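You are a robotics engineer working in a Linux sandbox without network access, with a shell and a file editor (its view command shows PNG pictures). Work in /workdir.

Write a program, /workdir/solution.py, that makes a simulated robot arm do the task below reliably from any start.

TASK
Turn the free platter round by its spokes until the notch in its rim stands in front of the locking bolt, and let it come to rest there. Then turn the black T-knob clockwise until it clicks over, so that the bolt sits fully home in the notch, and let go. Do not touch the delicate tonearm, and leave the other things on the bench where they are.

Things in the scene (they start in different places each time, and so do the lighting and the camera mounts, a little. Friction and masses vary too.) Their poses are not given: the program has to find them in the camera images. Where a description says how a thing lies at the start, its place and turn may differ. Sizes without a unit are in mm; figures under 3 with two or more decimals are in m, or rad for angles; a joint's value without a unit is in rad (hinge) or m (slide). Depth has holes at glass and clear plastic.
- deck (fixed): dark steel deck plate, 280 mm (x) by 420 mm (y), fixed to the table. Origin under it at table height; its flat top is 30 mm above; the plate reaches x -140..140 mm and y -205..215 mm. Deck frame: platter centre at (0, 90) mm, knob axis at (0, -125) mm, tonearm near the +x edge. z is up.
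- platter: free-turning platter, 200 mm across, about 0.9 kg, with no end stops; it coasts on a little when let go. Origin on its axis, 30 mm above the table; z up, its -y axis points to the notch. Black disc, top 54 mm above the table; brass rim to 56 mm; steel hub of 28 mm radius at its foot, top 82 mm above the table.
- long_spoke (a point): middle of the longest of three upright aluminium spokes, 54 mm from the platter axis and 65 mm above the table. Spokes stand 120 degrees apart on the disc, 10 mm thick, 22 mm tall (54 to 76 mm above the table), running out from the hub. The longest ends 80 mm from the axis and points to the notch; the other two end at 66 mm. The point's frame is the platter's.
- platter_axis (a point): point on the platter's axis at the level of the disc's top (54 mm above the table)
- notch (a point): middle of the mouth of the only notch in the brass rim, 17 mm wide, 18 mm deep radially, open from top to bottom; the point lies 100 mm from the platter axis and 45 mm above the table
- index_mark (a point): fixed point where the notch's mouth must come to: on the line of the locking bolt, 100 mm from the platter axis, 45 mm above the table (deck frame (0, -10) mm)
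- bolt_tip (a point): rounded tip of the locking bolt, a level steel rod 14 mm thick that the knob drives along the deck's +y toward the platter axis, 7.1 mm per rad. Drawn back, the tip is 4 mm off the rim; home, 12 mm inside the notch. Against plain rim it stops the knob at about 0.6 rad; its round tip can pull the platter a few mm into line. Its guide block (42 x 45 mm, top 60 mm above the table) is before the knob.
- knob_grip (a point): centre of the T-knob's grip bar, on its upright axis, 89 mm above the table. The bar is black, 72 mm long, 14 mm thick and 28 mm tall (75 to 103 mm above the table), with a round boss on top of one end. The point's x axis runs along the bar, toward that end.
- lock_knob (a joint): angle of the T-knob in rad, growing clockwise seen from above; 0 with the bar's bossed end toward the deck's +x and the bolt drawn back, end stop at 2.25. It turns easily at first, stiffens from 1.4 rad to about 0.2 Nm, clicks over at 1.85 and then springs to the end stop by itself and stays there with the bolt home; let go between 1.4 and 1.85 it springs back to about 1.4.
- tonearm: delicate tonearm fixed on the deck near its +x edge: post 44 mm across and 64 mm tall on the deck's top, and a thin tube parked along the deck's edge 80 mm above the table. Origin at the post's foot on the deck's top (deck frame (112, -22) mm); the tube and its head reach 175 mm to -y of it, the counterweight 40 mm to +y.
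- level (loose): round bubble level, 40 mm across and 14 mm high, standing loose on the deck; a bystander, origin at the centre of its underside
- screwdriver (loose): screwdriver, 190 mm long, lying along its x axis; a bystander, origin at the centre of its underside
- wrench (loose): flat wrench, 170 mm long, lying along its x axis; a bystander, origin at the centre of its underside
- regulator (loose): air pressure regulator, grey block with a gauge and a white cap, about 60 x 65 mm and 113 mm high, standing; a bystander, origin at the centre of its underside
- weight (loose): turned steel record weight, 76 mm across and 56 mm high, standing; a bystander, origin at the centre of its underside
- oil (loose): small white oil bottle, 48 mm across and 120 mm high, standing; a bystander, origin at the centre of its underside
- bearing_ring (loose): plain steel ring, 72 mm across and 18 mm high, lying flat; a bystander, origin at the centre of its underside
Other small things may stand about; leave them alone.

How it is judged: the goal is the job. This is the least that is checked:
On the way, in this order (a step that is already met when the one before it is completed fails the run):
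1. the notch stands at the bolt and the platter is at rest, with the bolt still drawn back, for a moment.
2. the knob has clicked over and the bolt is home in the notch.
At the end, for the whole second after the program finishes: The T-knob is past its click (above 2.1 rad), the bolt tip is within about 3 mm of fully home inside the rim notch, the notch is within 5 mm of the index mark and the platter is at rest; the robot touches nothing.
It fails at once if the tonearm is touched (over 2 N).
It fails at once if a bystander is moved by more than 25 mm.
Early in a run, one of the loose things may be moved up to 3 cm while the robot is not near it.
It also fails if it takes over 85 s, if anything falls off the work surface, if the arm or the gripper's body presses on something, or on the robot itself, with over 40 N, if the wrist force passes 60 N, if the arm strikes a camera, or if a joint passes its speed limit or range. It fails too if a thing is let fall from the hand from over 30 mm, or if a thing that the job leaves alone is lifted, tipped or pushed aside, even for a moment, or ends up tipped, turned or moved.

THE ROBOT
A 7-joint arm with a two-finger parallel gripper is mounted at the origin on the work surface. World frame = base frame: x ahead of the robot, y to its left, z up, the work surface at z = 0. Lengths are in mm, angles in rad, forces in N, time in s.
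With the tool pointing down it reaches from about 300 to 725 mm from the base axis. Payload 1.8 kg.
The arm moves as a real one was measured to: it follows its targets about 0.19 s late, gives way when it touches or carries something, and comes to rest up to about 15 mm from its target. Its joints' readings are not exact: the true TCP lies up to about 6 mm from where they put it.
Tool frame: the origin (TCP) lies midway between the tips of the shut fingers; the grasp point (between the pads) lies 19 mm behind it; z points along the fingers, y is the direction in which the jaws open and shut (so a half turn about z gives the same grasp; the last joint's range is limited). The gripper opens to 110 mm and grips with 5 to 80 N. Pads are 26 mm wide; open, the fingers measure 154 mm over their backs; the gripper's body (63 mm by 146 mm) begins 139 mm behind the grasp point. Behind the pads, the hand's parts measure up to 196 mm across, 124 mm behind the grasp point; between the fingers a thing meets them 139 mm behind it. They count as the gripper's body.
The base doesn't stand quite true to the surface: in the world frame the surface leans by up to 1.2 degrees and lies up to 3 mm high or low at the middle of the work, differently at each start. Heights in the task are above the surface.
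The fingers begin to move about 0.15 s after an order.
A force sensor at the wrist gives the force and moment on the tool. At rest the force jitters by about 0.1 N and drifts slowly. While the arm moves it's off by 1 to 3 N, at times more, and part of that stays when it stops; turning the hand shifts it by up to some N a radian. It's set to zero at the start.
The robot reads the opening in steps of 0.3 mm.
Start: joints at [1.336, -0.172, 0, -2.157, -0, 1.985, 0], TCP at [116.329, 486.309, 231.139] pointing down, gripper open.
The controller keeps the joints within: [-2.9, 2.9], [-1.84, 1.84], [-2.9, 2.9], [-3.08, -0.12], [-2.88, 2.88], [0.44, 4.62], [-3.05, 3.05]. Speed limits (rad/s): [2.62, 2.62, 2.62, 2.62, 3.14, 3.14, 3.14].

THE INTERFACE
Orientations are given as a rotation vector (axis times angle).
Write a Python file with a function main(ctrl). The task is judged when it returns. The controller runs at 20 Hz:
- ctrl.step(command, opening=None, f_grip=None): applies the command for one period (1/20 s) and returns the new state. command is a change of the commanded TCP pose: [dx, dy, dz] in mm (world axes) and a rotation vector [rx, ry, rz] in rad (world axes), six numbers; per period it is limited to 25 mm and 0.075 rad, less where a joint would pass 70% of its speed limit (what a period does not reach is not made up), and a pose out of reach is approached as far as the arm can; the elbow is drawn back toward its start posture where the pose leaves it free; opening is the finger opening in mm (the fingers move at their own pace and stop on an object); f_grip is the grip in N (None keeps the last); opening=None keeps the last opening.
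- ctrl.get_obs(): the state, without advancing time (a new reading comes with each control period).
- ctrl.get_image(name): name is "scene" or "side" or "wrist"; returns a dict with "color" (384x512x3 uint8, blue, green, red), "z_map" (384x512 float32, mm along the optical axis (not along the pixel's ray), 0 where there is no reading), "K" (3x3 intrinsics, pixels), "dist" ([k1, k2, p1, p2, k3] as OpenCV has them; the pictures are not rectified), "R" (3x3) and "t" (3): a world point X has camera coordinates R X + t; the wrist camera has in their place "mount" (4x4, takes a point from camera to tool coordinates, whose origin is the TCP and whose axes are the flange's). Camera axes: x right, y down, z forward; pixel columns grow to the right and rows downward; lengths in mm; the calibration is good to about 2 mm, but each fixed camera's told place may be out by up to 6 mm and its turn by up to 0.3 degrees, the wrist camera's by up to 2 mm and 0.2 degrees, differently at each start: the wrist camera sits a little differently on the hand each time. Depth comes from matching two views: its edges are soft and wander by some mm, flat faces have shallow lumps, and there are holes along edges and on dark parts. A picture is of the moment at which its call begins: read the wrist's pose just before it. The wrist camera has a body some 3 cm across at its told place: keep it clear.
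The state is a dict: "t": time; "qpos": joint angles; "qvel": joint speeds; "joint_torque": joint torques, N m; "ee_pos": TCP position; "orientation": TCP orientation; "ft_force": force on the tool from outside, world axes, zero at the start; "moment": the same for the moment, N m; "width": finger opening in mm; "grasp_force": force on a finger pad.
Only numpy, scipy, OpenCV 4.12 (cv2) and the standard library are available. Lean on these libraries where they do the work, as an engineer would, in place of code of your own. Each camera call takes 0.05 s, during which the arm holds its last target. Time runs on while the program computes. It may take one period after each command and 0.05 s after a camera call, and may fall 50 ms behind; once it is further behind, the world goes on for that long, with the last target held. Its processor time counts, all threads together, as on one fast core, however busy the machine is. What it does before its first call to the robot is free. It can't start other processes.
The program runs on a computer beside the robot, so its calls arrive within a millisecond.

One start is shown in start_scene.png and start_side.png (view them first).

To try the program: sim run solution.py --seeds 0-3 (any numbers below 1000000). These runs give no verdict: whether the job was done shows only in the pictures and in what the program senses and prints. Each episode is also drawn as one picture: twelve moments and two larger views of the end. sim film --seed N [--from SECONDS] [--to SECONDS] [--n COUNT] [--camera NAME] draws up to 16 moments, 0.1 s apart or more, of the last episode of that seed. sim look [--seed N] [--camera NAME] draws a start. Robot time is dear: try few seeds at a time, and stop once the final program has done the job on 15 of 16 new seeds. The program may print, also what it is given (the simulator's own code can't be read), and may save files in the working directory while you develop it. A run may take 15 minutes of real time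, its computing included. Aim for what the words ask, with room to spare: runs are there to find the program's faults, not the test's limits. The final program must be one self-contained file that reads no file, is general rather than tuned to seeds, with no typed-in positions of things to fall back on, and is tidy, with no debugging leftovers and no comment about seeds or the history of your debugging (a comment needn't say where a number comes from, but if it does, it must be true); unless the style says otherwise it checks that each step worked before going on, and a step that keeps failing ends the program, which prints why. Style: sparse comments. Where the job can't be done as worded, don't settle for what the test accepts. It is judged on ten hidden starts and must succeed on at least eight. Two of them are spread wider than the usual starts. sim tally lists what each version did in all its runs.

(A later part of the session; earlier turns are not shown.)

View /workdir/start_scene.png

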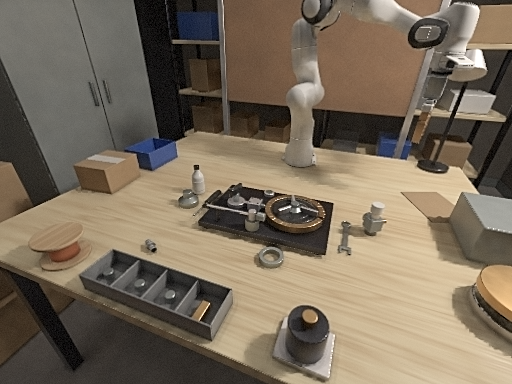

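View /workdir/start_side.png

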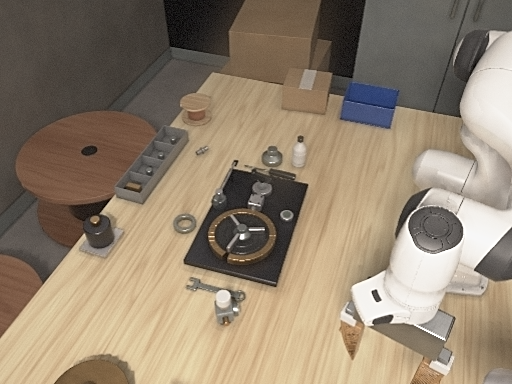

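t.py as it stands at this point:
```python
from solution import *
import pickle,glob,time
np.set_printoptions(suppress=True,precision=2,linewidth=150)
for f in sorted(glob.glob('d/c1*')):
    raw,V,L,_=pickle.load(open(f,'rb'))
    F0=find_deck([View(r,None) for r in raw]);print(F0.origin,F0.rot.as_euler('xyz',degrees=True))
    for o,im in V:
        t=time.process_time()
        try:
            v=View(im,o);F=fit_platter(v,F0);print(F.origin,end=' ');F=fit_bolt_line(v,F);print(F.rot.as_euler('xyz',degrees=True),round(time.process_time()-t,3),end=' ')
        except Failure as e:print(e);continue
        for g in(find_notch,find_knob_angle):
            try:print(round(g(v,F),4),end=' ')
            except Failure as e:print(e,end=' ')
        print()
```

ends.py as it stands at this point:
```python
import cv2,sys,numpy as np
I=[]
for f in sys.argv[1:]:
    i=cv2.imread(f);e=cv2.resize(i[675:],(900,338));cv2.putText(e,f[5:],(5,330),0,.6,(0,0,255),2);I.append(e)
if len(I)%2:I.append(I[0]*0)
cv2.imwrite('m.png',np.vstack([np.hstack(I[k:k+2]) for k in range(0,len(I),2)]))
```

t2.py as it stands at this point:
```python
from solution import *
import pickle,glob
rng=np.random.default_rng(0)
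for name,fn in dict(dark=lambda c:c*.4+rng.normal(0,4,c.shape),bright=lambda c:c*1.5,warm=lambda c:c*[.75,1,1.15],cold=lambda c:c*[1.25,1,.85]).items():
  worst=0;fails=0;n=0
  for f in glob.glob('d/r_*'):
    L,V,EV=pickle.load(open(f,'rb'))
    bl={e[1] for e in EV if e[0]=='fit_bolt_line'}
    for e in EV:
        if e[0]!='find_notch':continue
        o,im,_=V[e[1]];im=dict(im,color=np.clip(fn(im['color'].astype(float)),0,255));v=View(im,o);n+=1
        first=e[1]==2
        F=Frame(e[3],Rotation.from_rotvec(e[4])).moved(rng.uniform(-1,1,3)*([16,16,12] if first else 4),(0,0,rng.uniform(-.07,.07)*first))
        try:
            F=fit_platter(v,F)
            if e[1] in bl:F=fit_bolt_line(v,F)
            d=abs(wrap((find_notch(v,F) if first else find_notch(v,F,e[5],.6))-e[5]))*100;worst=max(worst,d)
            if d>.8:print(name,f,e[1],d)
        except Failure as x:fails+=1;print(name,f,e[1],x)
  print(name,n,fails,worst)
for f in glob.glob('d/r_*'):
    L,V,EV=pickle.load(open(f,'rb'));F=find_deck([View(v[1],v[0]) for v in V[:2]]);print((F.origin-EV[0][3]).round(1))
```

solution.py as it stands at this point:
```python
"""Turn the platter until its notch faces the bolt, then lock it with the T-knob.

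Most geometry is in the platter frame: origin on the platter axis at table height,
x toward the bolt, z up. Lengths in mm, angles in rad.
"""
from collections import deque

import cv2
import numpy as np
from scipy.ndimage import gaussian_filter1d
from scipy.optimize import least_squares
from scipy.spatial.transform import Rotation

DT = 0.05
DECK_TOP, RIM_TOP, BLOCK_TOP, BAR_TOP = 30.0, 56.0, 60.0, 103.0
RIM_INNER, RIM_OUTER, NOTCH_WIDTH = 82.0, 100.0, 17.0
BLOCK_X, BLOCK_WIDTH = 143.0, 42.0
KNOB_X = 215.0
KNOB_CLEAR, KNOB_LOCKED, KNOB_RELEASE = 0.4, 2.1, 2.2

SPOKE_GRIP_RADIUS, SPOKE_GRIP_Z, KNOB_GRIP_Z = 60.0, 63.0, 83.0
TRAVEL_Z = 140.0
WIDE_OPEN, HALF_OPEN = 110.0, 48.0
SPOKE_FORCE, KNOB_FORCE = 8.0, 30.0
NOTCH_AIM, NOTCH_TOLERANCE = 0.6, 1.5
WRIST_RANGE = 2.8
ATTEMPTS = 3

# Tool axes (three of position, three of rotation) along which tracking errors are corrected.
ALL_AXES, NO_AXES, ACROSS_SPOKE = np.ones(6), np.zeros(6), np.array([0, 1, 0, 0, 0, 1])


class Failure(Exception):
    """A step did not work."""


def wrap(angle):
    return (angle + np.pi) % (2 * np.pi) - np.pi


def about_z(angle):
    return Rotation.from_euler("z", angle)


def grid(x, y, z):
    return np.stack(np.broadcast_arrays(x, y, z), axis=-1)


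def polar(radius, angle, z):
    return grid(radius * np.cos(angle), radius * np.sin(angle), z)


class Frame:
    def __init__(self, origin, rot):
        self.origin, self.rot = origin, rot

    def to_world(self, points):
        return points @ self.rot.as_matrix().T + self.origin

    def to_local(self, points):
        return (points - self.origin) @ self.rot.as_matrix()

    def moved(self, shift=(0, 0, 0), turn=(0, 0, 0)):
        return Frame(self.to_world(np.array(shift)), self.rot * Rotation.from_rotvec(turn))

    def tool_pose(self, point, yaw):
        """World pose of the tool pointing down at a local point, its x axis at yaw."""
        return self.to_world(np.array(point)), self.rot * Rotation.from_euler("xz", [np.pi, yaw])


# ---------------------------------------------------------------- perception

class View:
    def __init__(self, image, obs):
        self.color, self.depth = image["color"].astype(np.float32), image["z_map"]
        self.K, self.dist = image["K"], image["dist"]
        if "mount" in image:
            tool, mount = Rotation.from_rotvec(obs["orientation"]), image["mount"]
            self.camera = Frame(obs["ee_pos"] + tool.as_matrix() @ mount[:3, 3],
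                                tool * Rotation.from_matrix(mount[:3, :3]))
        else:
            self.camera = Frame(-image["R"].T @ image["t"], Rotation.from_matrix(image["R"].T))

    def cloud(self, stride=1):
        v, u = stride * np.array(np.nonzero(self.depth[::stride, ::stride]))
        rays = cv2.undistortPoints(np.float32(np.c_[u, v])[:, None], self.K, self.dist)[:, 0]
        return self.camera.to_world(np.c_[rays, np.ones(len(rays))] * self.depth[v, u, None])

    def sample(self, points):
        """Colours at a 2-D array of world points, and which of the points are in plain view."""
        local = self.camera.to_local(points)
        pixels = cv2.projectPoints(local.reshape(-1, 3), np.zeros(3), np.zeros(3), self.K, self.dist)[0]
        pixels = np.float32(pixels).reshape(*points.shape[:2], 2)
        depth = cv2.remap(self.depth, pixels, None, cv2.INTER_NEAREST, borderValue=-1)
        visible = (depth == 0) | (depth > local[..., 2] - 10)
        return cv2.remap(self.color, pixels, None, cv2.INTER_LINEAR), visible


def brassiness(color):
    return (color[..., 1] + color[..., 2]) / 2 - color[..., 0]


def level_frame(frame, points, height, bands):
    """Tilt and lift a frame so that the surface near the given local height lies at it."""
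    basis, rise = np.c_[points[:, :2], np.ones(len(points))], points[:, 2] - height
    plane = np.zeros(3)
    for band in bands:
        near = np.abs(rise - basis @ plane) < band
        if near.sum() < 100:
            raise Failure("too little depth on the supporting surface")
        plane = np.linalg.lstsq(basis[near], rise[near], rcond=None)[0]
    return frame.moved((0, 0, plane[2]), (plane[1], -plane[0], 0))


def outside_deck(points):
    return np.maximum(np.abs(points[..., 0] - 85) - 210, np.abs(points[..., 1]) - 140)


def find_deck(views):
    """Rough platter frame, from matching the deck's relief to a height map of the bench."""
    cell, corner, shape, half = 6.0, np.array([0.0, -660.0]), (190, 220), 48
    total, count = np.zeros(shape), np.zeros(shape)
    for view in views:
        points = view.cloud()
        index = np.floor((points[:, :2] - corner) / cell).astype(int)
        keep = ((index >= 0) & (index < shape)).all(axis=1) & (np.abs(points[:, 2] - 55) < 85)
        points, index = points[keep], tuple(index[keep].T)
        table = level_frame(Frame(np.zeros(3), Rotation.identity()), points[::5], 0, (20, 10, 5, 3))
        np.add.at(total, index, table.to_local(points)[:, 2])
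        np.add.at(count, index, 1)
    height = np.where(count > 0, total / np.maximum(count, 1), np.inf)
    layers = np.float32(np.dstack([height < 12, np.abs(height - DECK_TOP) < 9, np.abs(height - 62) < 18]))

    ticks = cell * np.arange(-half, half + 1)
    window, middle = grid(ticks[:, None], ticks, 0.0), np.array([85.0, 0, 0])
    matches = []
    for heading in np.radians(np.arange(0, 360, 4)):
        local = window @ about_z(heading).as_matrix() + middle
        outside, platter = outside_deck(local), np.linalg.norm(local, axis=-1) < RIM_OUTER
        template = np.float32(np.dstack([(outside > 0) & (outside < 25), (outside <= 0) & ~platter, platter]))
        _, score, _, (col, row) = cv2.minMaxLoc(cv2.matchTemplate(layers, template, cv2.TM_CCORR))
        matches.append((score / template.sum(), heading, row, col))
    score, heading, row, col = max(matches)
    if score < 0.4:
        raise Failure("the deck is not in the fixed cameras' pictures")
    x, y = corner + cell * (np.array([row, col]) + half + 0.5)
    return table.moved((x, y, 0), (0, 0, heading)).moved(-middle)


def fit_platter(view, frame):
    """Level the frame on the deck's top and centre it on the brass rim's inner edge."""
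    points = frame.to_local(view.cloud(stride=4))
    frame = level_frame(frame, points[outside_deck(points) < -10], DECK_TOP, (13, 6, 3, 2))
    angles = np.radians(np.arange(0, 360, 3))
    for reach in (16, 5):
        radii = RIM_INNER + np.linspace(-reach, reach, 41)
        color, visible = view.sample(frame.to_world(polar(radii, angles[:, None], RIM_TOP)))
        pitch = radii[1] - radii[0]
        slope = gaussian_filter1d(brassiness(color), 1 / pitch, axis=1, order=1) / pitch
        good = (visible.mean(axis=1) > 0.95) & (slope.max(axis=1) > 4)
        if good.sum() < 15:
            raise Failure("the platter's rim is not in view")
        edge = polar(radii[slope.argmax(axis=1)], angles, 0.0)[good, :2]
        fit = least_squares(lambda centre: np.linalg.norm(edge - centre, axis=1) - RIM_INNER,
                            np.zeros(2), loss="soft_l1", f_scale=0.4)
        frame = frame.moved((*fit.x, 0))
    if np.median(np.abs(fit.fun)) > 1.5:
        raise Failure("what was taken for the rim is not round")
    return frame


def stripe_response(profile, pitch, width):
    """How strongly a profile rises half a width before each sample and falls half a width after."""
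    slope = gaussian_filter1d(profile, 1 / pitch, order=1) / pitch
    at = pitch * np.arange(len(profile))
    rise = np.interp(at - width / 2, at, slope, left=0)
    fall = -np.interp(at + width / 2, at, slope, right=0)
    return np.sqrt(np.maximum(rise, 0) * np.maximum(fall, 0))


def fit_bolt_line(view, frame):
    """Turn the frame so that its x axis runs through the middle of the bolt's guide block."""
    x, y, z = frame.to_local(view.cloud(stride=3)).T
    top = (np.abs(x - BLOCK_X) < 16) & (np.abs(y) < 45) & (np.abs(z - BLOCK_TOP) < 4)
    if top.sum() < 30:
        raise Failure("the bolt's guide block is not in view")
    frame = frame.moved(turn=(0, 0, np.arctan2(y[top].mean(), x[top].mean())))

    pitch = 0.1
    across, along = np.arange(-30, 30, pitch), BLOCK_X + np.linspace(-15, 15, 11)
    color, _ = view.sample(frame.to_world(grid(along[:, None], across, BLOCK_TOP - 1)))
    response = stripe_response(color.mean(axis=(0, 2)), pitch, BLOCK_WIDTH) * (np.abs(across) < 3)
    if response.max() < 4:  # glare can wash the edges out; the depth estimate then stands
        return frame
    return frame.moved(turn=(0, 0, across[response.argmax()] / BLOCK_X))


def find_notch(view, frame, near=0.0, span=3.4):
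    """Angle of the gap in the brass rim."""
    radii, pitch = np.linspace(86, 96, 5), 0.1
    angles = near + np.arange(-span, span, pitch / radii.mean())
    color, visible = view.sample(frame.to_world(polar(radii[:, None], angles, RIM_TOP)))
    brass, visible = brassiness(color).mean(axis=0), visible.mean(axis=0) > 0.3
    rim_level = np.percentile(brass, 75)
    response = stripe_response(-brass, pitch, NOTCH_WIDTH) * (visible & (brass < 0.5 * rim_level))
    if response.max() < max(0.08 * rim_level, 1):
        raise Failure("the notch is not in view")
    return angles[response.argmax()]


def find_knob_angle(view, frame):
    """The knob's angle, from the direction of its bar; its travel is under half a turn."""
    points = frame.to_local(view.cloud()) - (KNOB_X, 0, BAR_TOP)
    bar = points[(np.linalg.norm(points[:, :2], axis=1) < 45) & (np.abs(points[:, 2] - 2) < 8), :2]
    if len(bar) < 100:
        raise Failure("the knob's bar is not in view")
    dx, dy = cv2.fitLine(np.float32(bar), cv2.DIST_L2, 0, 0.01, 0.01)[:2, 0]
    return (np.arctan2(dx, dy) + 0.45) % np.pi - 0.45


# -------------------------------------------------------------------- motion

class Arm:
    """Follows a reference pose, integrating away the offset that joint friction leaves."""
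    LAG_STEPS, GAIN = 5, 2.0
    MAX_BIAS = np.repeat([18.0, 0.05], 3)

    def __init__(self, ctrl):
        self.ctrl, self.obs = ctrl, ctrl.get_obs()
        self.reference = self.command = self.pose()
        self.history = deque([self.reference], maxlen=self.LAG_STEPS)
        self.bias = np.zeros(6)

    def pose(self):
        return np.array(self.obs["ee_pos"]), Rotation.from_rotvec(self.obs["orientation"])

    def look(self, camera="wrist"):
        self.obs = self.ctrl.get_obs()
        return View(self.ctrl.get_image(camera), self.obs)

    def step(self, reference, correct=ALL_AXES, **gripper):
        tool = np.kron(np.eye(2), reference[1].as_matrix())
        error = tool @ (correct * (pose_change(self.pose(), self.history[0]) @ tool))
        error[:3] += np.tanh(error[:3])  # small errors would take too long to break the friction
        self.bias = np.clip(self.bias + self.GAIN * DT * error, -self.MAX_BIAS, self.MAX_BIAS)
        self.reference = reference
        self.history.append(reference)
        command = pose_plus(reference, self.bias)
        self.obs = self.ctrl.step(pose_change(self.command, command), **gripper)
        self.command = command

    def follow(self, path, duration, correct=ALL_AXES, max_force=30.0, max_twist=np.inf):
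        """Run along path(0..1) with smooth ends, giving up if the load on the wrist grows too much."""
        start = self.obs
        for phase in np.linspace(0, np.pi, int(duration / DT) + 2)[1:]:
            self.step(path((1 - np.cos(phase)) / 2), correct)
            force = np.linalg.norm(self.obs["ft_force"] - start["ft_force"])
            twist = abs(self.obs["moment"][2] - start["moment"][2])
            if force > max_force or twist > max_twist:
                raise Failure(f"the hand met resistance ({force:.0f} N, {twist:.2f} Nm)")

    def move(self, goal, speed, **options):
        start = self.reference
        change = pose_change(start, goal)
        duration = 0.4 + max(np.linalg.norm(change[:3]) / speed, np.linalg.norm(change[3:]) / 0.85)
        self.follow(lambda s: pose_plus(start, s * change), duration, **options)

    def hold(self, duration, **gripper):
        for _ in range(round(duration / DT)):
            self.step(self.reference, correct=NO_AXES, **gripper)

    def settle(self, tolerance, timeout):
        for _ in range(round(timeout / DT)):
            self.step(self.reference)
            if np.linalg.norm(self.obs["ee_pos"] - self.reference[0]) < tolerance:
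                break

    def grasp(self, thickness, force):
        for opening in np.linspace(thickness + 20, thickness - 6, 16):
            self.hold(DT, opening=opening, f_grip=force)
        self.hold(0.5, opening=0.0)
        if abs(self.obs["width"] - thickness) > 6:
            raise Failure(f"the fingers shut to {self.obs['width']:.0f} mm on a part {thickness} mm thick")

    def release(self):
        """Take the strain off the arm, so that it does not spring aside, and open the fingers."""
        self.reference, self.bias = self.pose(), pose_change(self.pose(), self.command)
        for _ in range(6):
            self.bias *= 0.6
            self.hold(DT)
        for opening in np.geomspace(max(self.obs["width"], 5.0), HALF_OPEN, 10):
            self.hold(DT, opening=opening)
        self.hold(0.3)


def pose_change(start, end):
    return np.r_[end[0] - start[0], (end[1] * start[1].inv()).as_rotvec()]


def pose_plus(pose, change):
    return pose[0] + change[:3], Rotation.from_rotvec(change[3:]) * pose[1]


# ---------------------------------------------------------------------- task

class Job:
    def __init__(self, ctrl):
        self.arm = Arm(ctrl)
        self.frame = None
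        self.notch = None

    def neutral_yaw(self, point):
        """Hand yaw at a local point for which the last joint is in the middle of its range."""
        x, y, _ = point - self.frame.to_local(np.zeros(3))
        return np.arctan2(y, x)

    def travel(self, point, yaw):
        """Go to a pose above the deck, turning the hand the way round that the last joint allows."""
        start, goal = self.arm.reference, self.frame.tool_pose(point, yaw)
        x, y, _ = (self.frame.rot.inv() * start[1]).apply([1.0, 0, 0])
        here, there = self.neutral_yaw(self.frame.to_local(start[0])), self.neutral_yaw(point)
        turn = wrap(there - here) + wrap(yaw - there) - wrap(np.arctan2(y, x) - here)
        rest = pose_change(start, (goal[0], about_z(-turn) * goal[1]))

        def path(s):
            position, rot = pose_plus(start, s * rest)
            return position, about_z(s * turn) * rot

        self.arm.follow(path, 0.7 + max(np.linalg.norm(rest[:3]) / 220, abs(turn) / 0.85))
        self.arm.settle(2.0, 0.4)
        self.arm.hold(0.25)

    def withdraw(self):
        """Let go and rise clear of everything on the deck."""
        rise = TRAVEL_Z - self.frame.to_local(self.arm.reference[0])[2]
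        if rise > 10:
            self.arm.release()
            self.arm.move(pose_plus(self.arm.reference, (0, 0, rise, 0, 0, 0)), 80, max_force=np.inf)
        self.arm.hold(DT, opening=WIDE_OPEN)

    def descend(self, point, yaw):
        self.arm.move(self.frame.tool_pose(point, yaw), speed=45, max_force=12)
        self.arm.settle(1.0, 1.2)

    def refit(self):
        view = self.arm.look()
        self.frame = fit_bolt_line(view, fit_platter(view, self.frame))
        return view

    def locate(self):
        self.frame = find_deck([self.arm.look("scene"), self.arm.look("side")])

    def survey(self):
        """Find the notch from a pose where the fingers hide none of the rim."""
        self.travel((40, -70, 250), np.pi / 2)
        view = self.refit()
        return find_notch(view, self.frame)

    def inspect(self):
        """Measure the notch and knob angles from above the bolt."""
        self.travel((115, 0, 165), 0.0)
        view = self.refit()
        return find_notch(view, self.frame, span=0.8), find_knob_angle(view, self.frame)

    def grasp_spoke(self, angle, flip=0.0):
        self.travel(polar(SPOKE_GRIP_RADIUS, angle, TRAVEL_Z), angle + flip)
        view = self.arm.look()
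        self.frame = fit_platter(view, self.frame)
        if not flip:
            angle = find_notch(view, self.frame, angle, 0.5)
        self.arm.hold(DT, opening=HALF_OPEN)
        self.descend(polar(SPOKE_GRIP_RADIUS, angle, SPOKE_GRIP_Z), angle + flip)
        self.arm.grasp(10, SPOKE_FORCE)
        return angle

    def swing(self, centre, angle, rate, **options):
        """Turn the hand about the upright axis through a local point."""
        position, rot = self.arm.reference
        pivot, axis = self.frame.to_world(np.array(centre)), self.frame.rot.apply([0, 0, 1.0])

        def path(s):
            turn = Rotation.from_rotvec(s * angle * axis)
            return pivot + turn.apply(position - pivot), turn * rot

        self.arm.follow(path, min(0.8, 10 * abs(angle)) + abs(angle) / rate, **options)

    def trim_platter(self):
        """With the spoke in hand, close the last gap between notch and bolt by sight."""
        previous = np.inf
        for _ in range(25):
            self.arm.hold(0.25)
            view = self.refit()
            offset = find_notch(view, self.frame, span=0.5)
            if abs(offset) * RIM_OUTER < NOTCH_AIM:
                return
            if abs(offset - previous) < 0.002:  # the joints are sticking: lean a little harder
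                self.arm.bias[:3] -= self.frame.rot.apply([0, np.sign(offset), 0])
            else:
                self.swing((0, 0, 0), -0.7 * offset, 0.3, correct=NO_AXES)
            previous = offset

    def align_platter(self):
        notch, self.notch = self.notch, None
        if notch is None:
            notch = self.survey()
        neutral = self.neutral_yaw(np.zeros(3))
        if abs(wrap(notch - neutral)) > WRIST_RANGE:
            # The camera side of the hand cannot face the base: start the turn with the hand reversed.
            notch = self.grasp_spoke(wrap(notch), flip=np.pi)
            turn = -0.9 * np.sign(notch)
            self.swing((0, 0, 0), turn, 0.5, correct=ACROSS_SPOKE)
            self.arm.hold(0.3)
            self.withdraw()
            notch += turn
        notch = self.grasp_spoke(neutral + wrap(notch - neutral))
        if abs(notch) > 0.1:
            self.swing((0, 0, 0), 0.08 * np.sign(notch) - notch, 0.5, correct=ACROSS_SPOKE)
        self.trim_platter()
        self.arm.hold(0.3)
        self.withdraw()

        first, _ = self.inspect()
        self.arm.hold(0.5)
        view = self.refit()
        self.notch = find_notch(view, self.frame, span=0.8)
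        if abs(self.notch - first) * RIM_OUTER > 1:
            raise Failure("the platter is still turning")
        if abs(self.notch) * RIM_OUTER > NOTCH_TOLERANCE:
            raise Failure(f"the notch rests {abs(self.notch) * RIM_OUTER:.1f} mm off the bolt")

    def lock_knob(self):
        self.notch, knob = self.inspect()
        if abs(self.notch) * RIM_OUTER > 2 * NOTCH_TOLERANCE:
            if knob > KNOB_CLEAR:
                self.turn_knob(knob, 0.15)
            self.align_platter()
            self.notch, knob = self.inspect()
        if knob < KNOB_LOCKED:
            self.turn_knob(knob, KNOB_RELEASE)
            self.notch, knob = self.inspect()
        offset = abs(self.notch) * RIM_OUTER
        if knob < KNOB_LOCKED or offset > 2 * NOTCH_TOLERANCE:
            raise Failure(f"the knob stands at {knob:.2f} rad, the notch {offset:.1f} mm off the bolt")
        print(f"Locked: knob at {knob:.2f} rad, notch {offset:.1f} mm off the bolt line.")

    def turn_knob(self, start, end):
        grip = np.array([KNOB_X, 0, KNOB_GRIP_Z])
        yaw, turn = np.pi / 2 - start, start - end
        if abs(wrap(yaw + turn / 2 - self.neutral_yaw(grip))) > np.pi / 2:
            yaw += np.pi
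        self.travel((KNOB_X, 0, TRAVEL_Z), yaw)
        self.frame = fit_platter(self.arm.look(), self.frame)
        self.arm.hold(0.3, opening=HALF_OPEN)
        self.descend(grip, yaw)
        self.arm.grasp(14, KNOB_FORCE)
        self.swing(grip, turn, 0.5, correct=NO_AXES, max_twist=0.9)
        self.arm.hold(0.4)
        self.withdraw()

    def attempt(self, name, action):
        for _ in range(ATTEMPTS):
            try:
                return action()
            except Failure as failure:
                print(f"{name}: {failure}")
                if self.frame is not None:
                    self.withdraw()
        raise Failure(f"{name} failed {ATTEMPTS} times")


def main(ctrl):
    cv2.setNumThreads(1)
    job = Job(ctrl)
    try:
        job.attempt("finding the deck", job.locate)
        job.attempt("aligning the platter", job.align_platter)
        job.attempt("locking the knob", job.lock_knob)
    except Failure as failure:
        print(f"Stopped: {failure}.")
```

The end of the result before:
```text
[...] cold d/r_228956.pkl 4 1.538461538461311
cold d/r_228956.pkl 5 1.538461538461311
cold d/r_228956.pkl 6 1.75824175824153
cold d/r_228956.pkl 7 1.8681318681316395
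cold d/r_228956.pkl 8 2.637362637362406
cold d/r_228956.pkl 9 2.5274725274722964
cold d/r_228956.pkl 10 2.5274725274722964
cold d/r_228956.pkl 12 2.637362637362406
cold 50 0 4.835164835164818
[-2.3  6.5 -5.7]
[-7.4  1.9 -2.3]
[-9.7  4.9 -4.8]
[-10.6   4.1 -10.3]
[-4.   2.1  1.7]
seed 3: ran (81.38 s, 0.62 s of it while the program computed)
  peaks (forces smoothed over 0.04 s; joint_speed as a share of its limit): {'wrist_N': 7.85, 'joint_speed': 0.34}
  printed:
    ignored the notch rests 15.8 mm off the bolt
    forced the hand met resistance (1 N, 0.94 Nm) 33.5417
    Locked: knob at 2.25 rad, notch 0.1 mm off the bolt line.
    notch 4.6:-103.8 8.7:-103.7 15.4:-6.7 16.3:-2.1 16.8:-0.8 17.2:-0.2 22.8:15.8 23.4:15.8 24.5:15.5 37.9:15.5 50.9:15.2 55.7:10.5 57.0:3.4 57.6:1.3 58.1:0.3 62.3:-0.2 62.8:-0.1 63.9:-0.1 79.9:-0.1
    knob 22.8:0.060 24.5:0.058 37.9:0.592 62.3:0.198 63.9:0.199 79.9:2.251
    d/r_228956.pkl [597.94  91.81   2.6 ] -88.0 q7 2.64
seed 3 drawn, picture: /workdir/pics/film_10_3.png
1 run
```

```bash
cd /workdir; grep -n -A2 "def brassiness" solution.py
sed -i 's/^for name,fn in dict(/for name,fn in dict(plain=lambda c:c,/; /^for f in glob/,$d; /if d>.8/d' t2.py
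for k in 0.4 0.55 0.7; do echo k=$k; sed "2i import solution; solution.brassiness=lambda c:(c[...,1]+c[...,2])/2-$k*c[...,0]" t2.py > t3.py; python3 t3.py;  sed "2i import solution; solution.brassiness=lambda c:(c[...,1]+c[...,2])/2-$k*c[...,0]" t.py > t4.py; python3 t4.py | cut -c1-90 | grep -v "notch is"; done
```

```text
99:def brassiness(color):
100-    return (color[..., 1] + color[..., 2]) / 2 - color[..., 0]
101-
k=0.4
plain 59 0 1.098901098900873
dark 59 0 1.2087912087909825
bright 59 0 1.2087912087909825
warm 59 0 1.098901098900873
cold 59 0 1.2087912087909825
[535.07 153.8   -1.15] [ -1.01   0.24 -68.  ]
[544.03 151.25   0.43] [ -0.49  -0.38 -67.91] 0.015 -1.7912 0.2016 
[543.74 153.14   0.97] [ -0.45  -0.26 -67.8 ] 0.049 -1.7934 the knob's bar is not in view 
[538.75 149.75  -0.88] [ -0.67  -0.3  -67.68] 0.079 -1.8 0.181 
[616.83  -2.17  -4.22] [  -0.52    0.57 -112.  ]
[626.97  -6.12   5.03] [   0.55    0.12 -112.41] 0.017 -2.0703 0.1564 
k=0.55
plain 59 0 1.098901098900873
dark 59 0 1.318681318681092
bright 59 0 1.758241758241974
warm 59 0 0.9890109890107635
cold 59 0 1.2087912087909825
[535.07 153.8   -1.15] [ -1.01   0.24 -68.  ]
[544.03 151.26   0.43] [ -0.49  -0.38 -67.91] 0.022 -1.7912 0.2016 
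[543.74 153.14   0.97] [ -0.45  -0.26 -67.8 ] 0.066 -1.7934 the knob's bar is not in view 
[538.72 149.8   -0.89] [ -0.67  -0.3  -67.68] 0.078 -1.7989 0.1811 
[542.1  153.18   1.02] [ -0.49  -0.16 -67.75] 0.066 -1.7912 the knob's bar is not in view 
[616.83  -2.17  -4.22] [  -0.52    0.57 -112.  ]
[626.99  -6.12   5.03] [   0.55    0.12 -112.42] 0.02 -2.0703 0.1563 
[627.15  -4.41   5.27] [   0.52    0.24 -112.33] 0.077 -2.0692 the knob's bar is not in vi
[626.8   -5.26   5.4 ] [   0.41    0.45 -112.45] 0.079 -2.0659 the knob's bar is not in vi
k=0.7
plain 59 0 0.9890109890107635
dark 59 0 1.318681318681092
bright 59 0 2.087912087912258
warm 59 0 0.9890109890107635
cold 59 0 1.2087912087909825
[535.07 153.8   -1.15] [ -1.01   0.24 -68.  ]
[544.03 151.26   0.43] [ -0.49  -0.38 -67.91] 0.019 -1.7912 0.2016 
[543.71 153.16   0.97] [ -0.45  -0.26 -67.76] 0.051 -1.7945 the knob's bar is not in view 
[542.08 153.18   1.02] [ -0.49  -0.16 -67.75] 0.064 -1.7912 the knob's bar is not in view 
[616.83  -2.17  -4.22] [  -0.52    0.57 -112.  ]
[627.01  -6.13   5.03] [   0.55    0.12 -112.43] 0.014 -2.0703 0.1561 
[627.19  -4.44   5.27] [   0.52    0.24 -112.35] 0.061 -2.0681 the knob's bar is not in vi
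[626.81  -5.32   5.4 ] [   0.41    0.45 -112.46] 0.066 -2.0626 the knob's bar is not in vi
```

```bash
cd /workdir; cat > p.py <<'E'
s=open('solution.py').read()
def R(a,b):
    global s
    assert s.count(a)==1,a
    s=s.replace(a,b)
R('''def brassiness(color):
    return (color[..., 1] + color[..., 2]) / 2 - color[..., 0]
''','''def yellowness(color):
    return (color[..., 1] + color[..., 2]) / 2 - color[..., 0]


def brassiness(color):
    """Yellow and bright together: sharper than colour alone, and it survives overexposure."""
    return yellowness(color) + 0.55 * color[..., 0]
''')
R('''    brass, visible = brassiness(color).mean(axis=0), visible.mean(axis=0) > 0.3
    rim_level = np.percentile(brass, 75)
    response = stripe_response(-brass, pitch, NOTCH_WIDTH) * (visible & (brass < 0.5 * rim_level))
    if response.max() < max(0.08 * rim_level, 1):
''','''    color = color.mean(axis=0)
    yellow = gaussian_filter1d(yellowness(color), 2 / pitch)
    gap = (visible.mean(axis=0) > 0.3) & (yellow < 0.6 * np.percentile(yellow, 75))
    response = stripe_response(-brassiness(color), pitch, NOTCH_WIDTH) * gap
    if response.max() < 3:
''')
open('solution.py','w').write(s)
E
python3 p.py && python3 t2.py && python3 t.py | cut -c1-90; sim run solution.py --seeds 100-103
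```

```text
plain 59 0 1.098901098900873
dark 59 0 1.2087912087909825
bright 59 0 1.318681318681536
warm 59 0 1.098901098900873
cold 59 0 1.2087912087909825
[535.07 153.8   -1.15] [ -1.01   0.24 -68.  ]
[544.03 151.25   0.43] [ -0.49  -0.38 -67.91] 0.022 -1.7912 0.2016 
[543.74 153.13   0.97] [ -0.45  -0.26 -67.8 ] 0.06 -1.7934 the knob's bar is not in view 
[543.02 152.71   0.66] [ -0.48  -0.27 -67.69] 0.084 the notch is not in view the knob's ba
[543.33 152.32   0.68] [ -0.49  -0.29 -67.79] 0.077 the notch is not in view 0.1211 
[538.75 149.78  -0.89] [ -0.67  -0.3  -67.69] 0.075 -1.7989 0.181 
[542.1  153.16   1.02] [ -0.49  -0.16 -67.75] 0.078 -1.7912 the knob's bar is not in view 
[616.83  -2.17  -4.22] [  -0.52    0.57 -112.  ]
[626.97  -6.12   5.03] [   0.55    0.12 -112.41] 0.02 -2.0703 0.1564 
[627.16  -4.4    5.27] [   0.52    0.24 -112.33] 0.079 -2.0692 the knob's bar is not in vi
[626.48  -4.18   5.1 ] [   0.51    0.25 -112.39] 0.065 -1.4253 the knob's bar is not in vi
[626.64  -4.59   4.91] [   0.53    0.17 -112.38] 0.033 the notch is not in view the knob's
[622.49  -6.08   4.2 ] [   0.24    0.28 -112.4 ] 0.075 -1.7253 0.1688 
[626.8   -5.25   5.4 ] [   0.41    0.45 -112.45] 0.048 -2.067 the knob's bar is not in vie
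seed 100: ran (46.86 s, 0.46 s of it while the program computed)
  peaks (forces smoothed over 0.04 s; joint_speed as a share of its limit): {'wrist_N': 7.1, 'joint_speed': 0.34}
  printed:
    Locked: knob at 2.25 rad, notch 0.0 mm off the bolt line.
seed 101: ran (52.82 s, 0.32 s of it while the program computed)
  peaks (forces smoothed over 0.04 s; joint_speed as a share of its limit): {'wrist_N': 4.06, 'joint_speed': 0.35}
  printed:
    Locked: knob at 2.25 rad, notch 0.1 mm off the bolt line.
seed 102: ran (41.38 s, 0.33 s of it while the program computed)
  peaks (forces smoothed over 0.04 s; joint_speed as a share of its limit): {'wrist_N': 9.86, 'joint_speed': 0.34}
  printed:
    Locked: knob at 2.25 rad, notch 0.3 mm off the bolt line.
seed 103: ran (44.48 s, 0.38 s of it while the program computed)
  peaks (forces smoothed over 0.04 s; joint_speed as a share of its limit): {'wrist_N': 8.39, 'joint_speed': 0.31}
  printed:
    Locked: knob at 2.24 rad, notch 0.4 mm off the bolt line.
seed 100 drawn, picture: /workdir/pics/film_14_100.png
seed 101 drawn, picture: /workdir/pics/film_14_101.png
seed 102 drawn, picture: /workdir/pics/film_14_102.png
seed 103 drawn, picture: /workdir/pics/film_14_103.png
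4 run
```

```bash
cd /workdir; mkdir -p tmp; sed 's/^    if response.max() < 3:/    print("RESP %.1f %.3f"%(response.max(),response.max()\/np.median(brassiness(color))))\n&/' solution.py > tmp/solution.py; cp t.py t2.py tmp/; python3 tmp/t2.py | grep RESP | sort -k3 -n | sed -n '1,5p;150p'; echo; python3 tmp/t.py | grep -o "RESP.*"; python3 ends.py pics/film_14_*
```

View /workdir/m.png

```text
RESP 14.9 0.094
RESP 15.0 0.095
RESP 16.7 0.099
RESP 5.5 0.101
RESP 16.2 0.102
RESP 22.4 0.138

RESP 13.6 0.128
RESP 11.0 0.103
RESP 0.6 0.006
RESP 0.0 0.000
RESP 11.2 0.115
RESP 19.4 0.164
RESP 23.0 0.166
RESP 21.2 0.149
RESP 3.7 0.030
RESP 1.0 0.008
RESP 7.3 0.094
RESP 20.7 0.155
```

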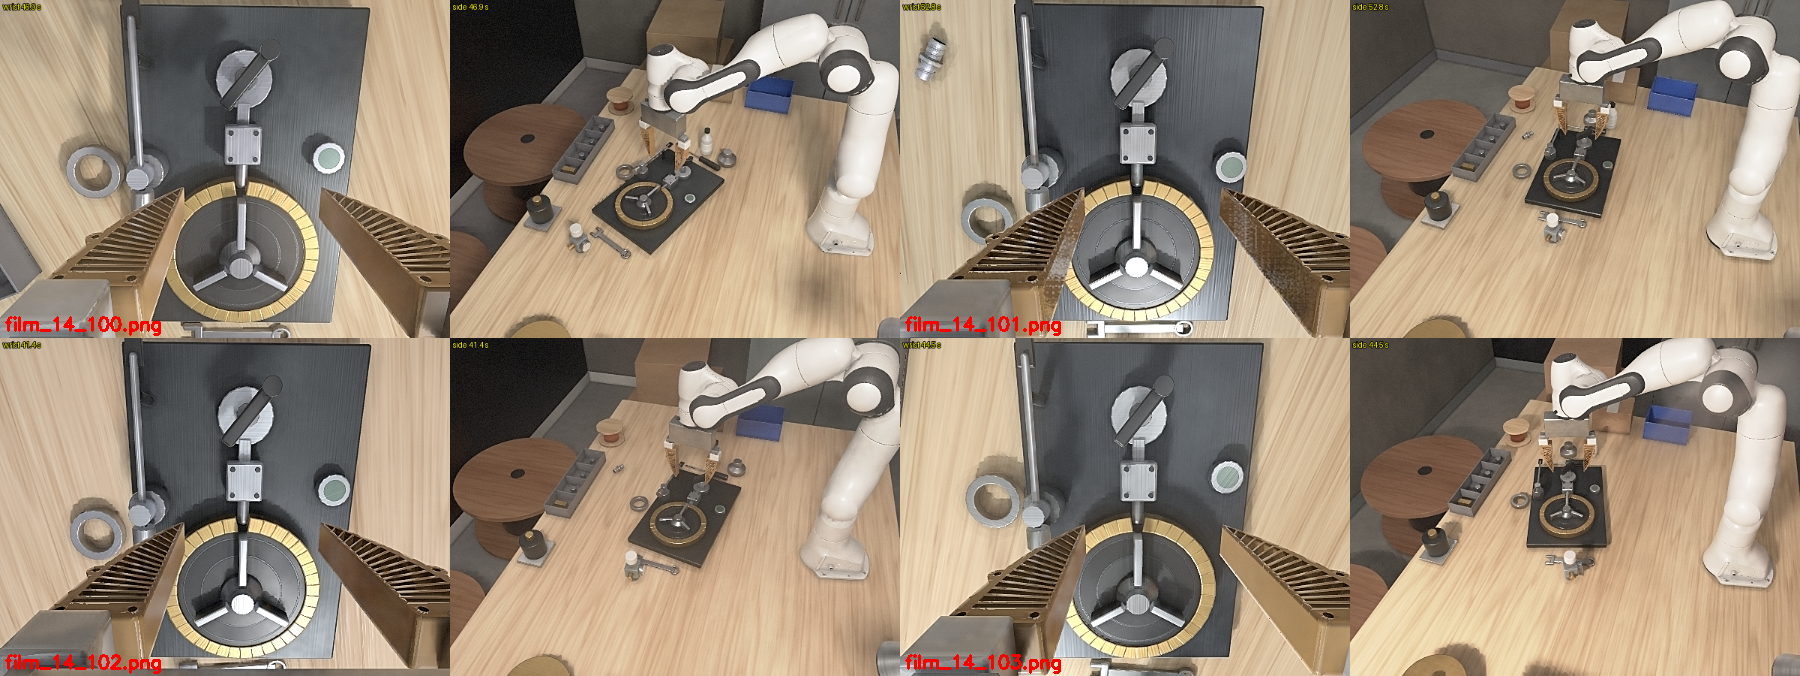

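```bash
cd /workdir; sim run solution.py --seeds 104-109 | grep -v -e drawn -e printed
```

```text
seed 104: ran (41.2 s, 0.6 s of it while the program computed)
  peaks (forces smoothed over 0.04 s; joint_speed as a share of its limit): {'wrist_N': 7.51, 'joint_speed': 0.33}
    Locked: knob at 2.25 rad, notch 0.4 mm off the bolt line.
seed 105: ran (43.73 s, 0.38 s of it while the program computed)
  peaks (forces smoothed over 0.04 s; joint_speed as a share of its limit): {'wrist_N': 9.22, 'joint_speed': 0.32}
    Locked: knob at 2.27 rad, notch 0.1 mm off the bolt line.
seed 106: ran (41.43 s, 0.33 s of it while the program computed)
  peaks (forces smoothed over 0.04 s; joint_speed as a share of its limit): {'wrist_N': 8.75, 'joint_speed': 0.33}
    Locked: knob at 2.24 rad, notch 0.4 mm off the bolt line.
seed 107: ran (39.03 s, 0.33 s of it while the program computed)
  peaks (forces smoothed over 0.04 s; joint_speed as a share of its limit): {'wrist_N': 8.45, 'joint_speed': 0.33}
    Locked: knob at 2.26 rad, notch 0.2 mm off the bolt line.
seed 108: ran (39.18 s, 0.33 s of it while the program computed)
  peaks (forces smoothed over 0.04 s; joint_speed as a share of its limit): {'wrist_N': 7.03, 'joint_speed': 0.34}
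    Locked: knob at 2.26 rad, notch 0.2 mm off the bolt line.
seed 109: ran (42.71 s, 0.41 s of it while the program computed)
  peaks (forces smoothed over 0.04 s; joint_speed as a share of its limit): {'wrist_N': 8.75, 'joint_speed': 0.34}
    Locked: knob at 2.25 rad, notch 0.7 mm off the bolt line.
6 run
```

```bash
cd /workdir; sim run solution.py --seeds 110-115 | grep -v -e drawn -e printed; python3 ends.py pics/film_*_10[4-9].png pics/film_*_11?.png; sim tally; sed -n '205,300p' solution.py
```

View /workdir/m.png

```text
seed 110: ran (50.21 s, 0.31 s of it while the program computed)
  peaks (forces smoothed over 0.04 s; joint_speed as a share of its limit): {'wrist_N': 7.57, 'joint_speed': 0.35}
    Locked: knob at 2.25 rad, notch 0.2 mm off the bolt line.
seed 111: ran (40.93 s, 0.42 s of it while the program computed)
  peaks (forces smoothed over 0.04 s; joint_speed as a share of its limit): {'wrist_N': 7.8, 'joint_speed': 0.34}
    Locked: knob at 2.25 rad, notch 0.2 mm off the bolt line.
seed 112: ran (37.53 s, 0.43 s of it while the program computed)
  peaks (forces smoothed over 0.04 s; joint_speed as a share of its limit): {'wrist_N': 8.18, 'joint_speed': 0.32}
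    Locked: knob at 2.25 rad, notch 0.5 mm off the bolt line.
seed 113: ran (45.76 s, 0.36 s of it while the program computed)
  peaks (forces smoothed over 0.04 s; joint_speed as a share of its limit): {'wrist_N': 9.07, 'joint_speed': 0.33}
    Locked: knob at 2.25 rad, notch 0.1 mm off the bolt line.
seed 114: ran (41.84 s, 0.39 s of it while the program computed)
  peaks (forces smoothed over 0.04 s; joint_speed as a share of its limit): {'wrist_N': 9.64, 'joint_speed': 0.34}
    Locked: knob at 2.24 rad, notch 0.5 mm off the bolt line.
seed 115: ran (46.68 s, 0.47 s of it while the program computed)
  peaks (forces smoothed over 0.04 s; joint_speed as a share of its limit): {'wrist_N': 8.13, 'joint_speed': 0.33}
    Locked: knob at 2.26 rad, notch 0.1 mm off the bolt line.
6 run
version 1, cap0.py: 1 runs, on seeds 0; peak wrist force 0 N, highest fall 0 mm, largest shift of a thing to be left alone 0 mm
version 2, cap1.py: 2 runs, on seeds 0-1; peak wrist force 1 N, highest fall 0 mm, largest shift of a thing to be left alone 0 mm
version 3, dev.py: 2 runs, on seeds 0-1; peak wrist force 5 N, highest fall 0 mm, largest shift of a thing to be left alone 0 mm
version 4, dev.py: 4 runs, on seeds 0,2-4; peak wrist force 8 N, highest fall 0 mm, largest shift of a thing to be left alone 0 mm
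version 5, inj.py: 1 runs, on seeds 3; peak wrist force 8 N, highest fall 0 mm, largest shift of a thing to be left alone 0 mm
version 6, solution.py as it stands: 16 runs, on seeds 100-115; peak wrist force 10 N, highest fall 0 mm, largest shift of a thing to be left alone 0 mm
    radii, pitch = np.linspace(86, 96, 5), 0.1
    angles = near + np.arange(-span, span, pitch / radii.mean())
    color, visible = view.sample(frame.to_world(polar(radii[:, None], angles, RIM_TOP)))
    color = color.mean(axis=0)
    yellow = gaussian_filter1d(yellowness(color), 2 / pitch)
    gap = (visible.mean(axis=0) > 0.3) & (yellow < 0.6 * np.percentile(yellow, 75))
    response = stripe_response(-brassiness(color), pitch, NOTCH_WIDTH) * gap
    if response.max() < 3:
        raise Failure("the notch is not in view")
    return angles[response.argmax()]


def find_knob_angle(view, frame):
    """The knob's angle, from the direction of its bar; its travel is under half a turn."""
    points = frame.to_local(view.cloud()) - (KNOB_X, 0, BAR_TOP)
    bar = points[(np.linalg.norm(points[:, :2], axis=1) < 45) & (np.abs(points[:, 2] - 2) < 8), :2]
    if len(bar) < 100:
        raise Failure("the knob's bar is not in view")
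    dx, dy = cv2.fitLine(np.float32(bar), cv2.DIST_L2, 0, 0.01, 0.01)[:2, 0]
    return (np.arctan2(dx, dy) + 0.45) % np.pi - 0.45


# -------------------------------------------------------------------- motion

class Arm:
    """Follows a reference pose, integrating away the offset that joint friction leaves."""
    LAG_STEPS, GAIN = 5, 2.0
    MAX_BIAS = np.repeat([18.0, 0.05], 3)

    def __init__(self, ctrl):
        self.ctrl, self.obs = ctrl, ctrl.get_obs()
        self.reference = self.command = self.pose()
        self.history = deque([self.reference], maxlen=self.LAG_STEPS)
        self.bias = np.zeros(6)

    def pose(self):
        return np.array(self.obs["ee_pos"]), Rotation.from_rotvec(self.obs["orientation"])

    def look(self, camera="wrist"):
        self.obs = self.ctrl.get_obs()
        return View(self.ctrl.get_image(camera), self.obs)

    def step(self, reference, correct=ALL_AXES, **gripper):
        tool = np.kron(np.eye(2), reference[1].as_matrix())
        error = tool @ (correct * (pose_change(self.pose(), self.history[0]) @ tool))
        error[:3] += np.tanh(error[:3])  # small errors would take too long to break the friction
        self.bias = np.clip(self.bias + self.GAIN * DT * error, -self.MAX_BIAS, self.MAX_BIAS)
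        self.reference = reference
        self.history.append(reference)
        command = pose_plus(reference, self.bias)
        self.obs = self.ctrl.step(pose_change(self.command, command), **gripper)
        self.command = command

    def follow(self, path, duration, correct=ALL_AXES, max_force=30.0, max_twist=np.inf):
        """Run along path(0..1) with smooth ends, giving up if the load on the wrist grows too much."""
        start = self.obs
        for phase in np.linspace(0, np.pi, int(duration / DT) + 2)[1:]:
            self.step(path((1 - np.cos(phase)) / 2), correct)
            force = np.linalg.norm(self.obs["ft_force"] - start["ft_force"])
            twist = abs(self.obs["moment"][2] - start["moment"][2])
            if force > max_force or twist > max_twist:
                raise Failure(f"the hand met resistance ({force:.0f} N, {twist:.2f} Nm)")

    def move(self, goal, speed, **options):
        start = self.reference
        change = pose_change(start, goal)
        duration = 0.4 + max(np.linalg.norm(change[:3]) / speed, np.linalg.norm(change[3:]) / 0.85)
        self.follow(lambda s: pose_plus(start, s * change), duration, **options)

    def hold(self, duration, **gripper):
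        for _ in range(round(duration / DT)):
            self.step(self.reference, correct=NO_AXES, **gripper)

    def settle(self, tolerance, timeout):
        for _ in range(round(timeout / DT)):
            self.step(self.reference)
            if np.linalg.norm(self.obs["ee_pos"] - self.reference[0]) < tolerance:
                break

    def grasp(self, thickness, force):
        for opening in np.linspace(thickness + 20, thickness - 6, 16):
            self.hold(DT, opening=opening, f_grip=force)
        self.hold(0.5, opening=0.0)
        if abs(self.obs["width"] - thickness) > 6:
            raise Failure(f"the fingers shut to {self.obs['width']:.0f} mm on a part {thickness} mm thick")

    def release(self):
        """Take the strain off the arm, so that it does not spring aside, and open the fingers."""
        self.reference, self.bias = self.pose(), pose_change(self.pose(), self.command)
        for _ in range(6):
            self.bias *= 0.6
            self.hold(DT)
        for opening in np.geomspace(max(self.obs["width"], 5.0), HALF_OPEN, 10):
            self.hold(DT, opening=opening)
        self.hold(0.3)
```

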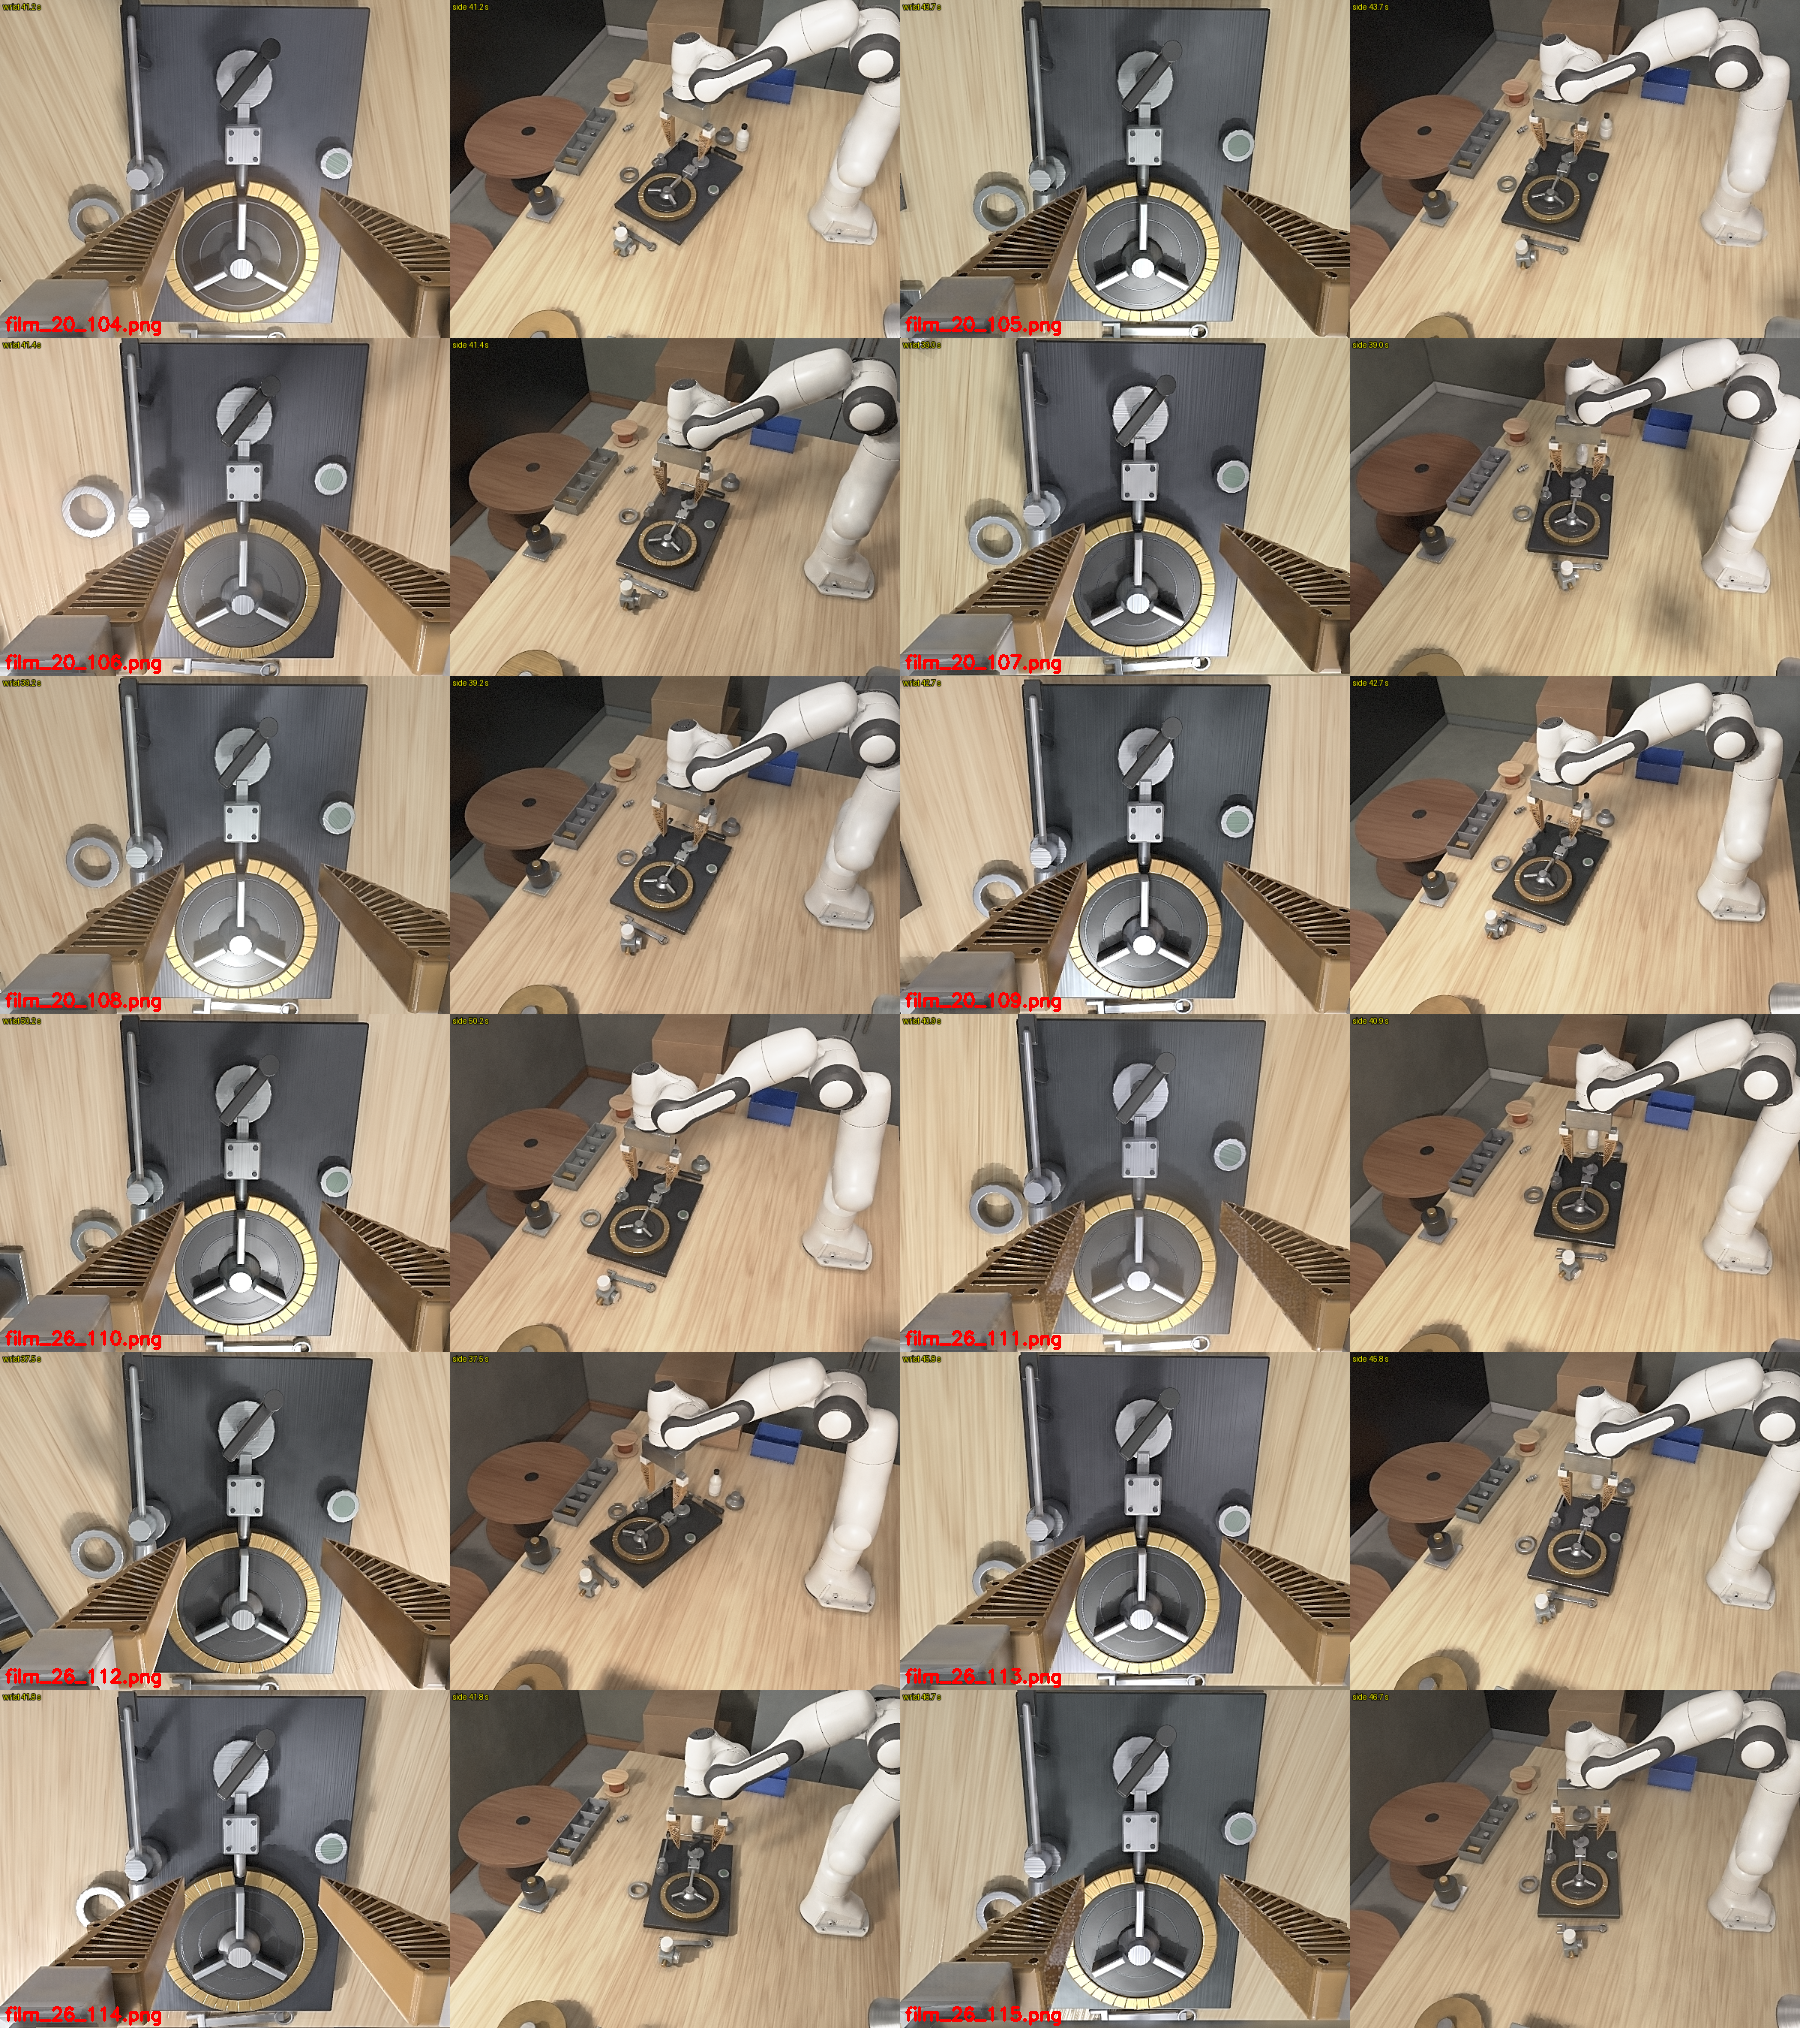

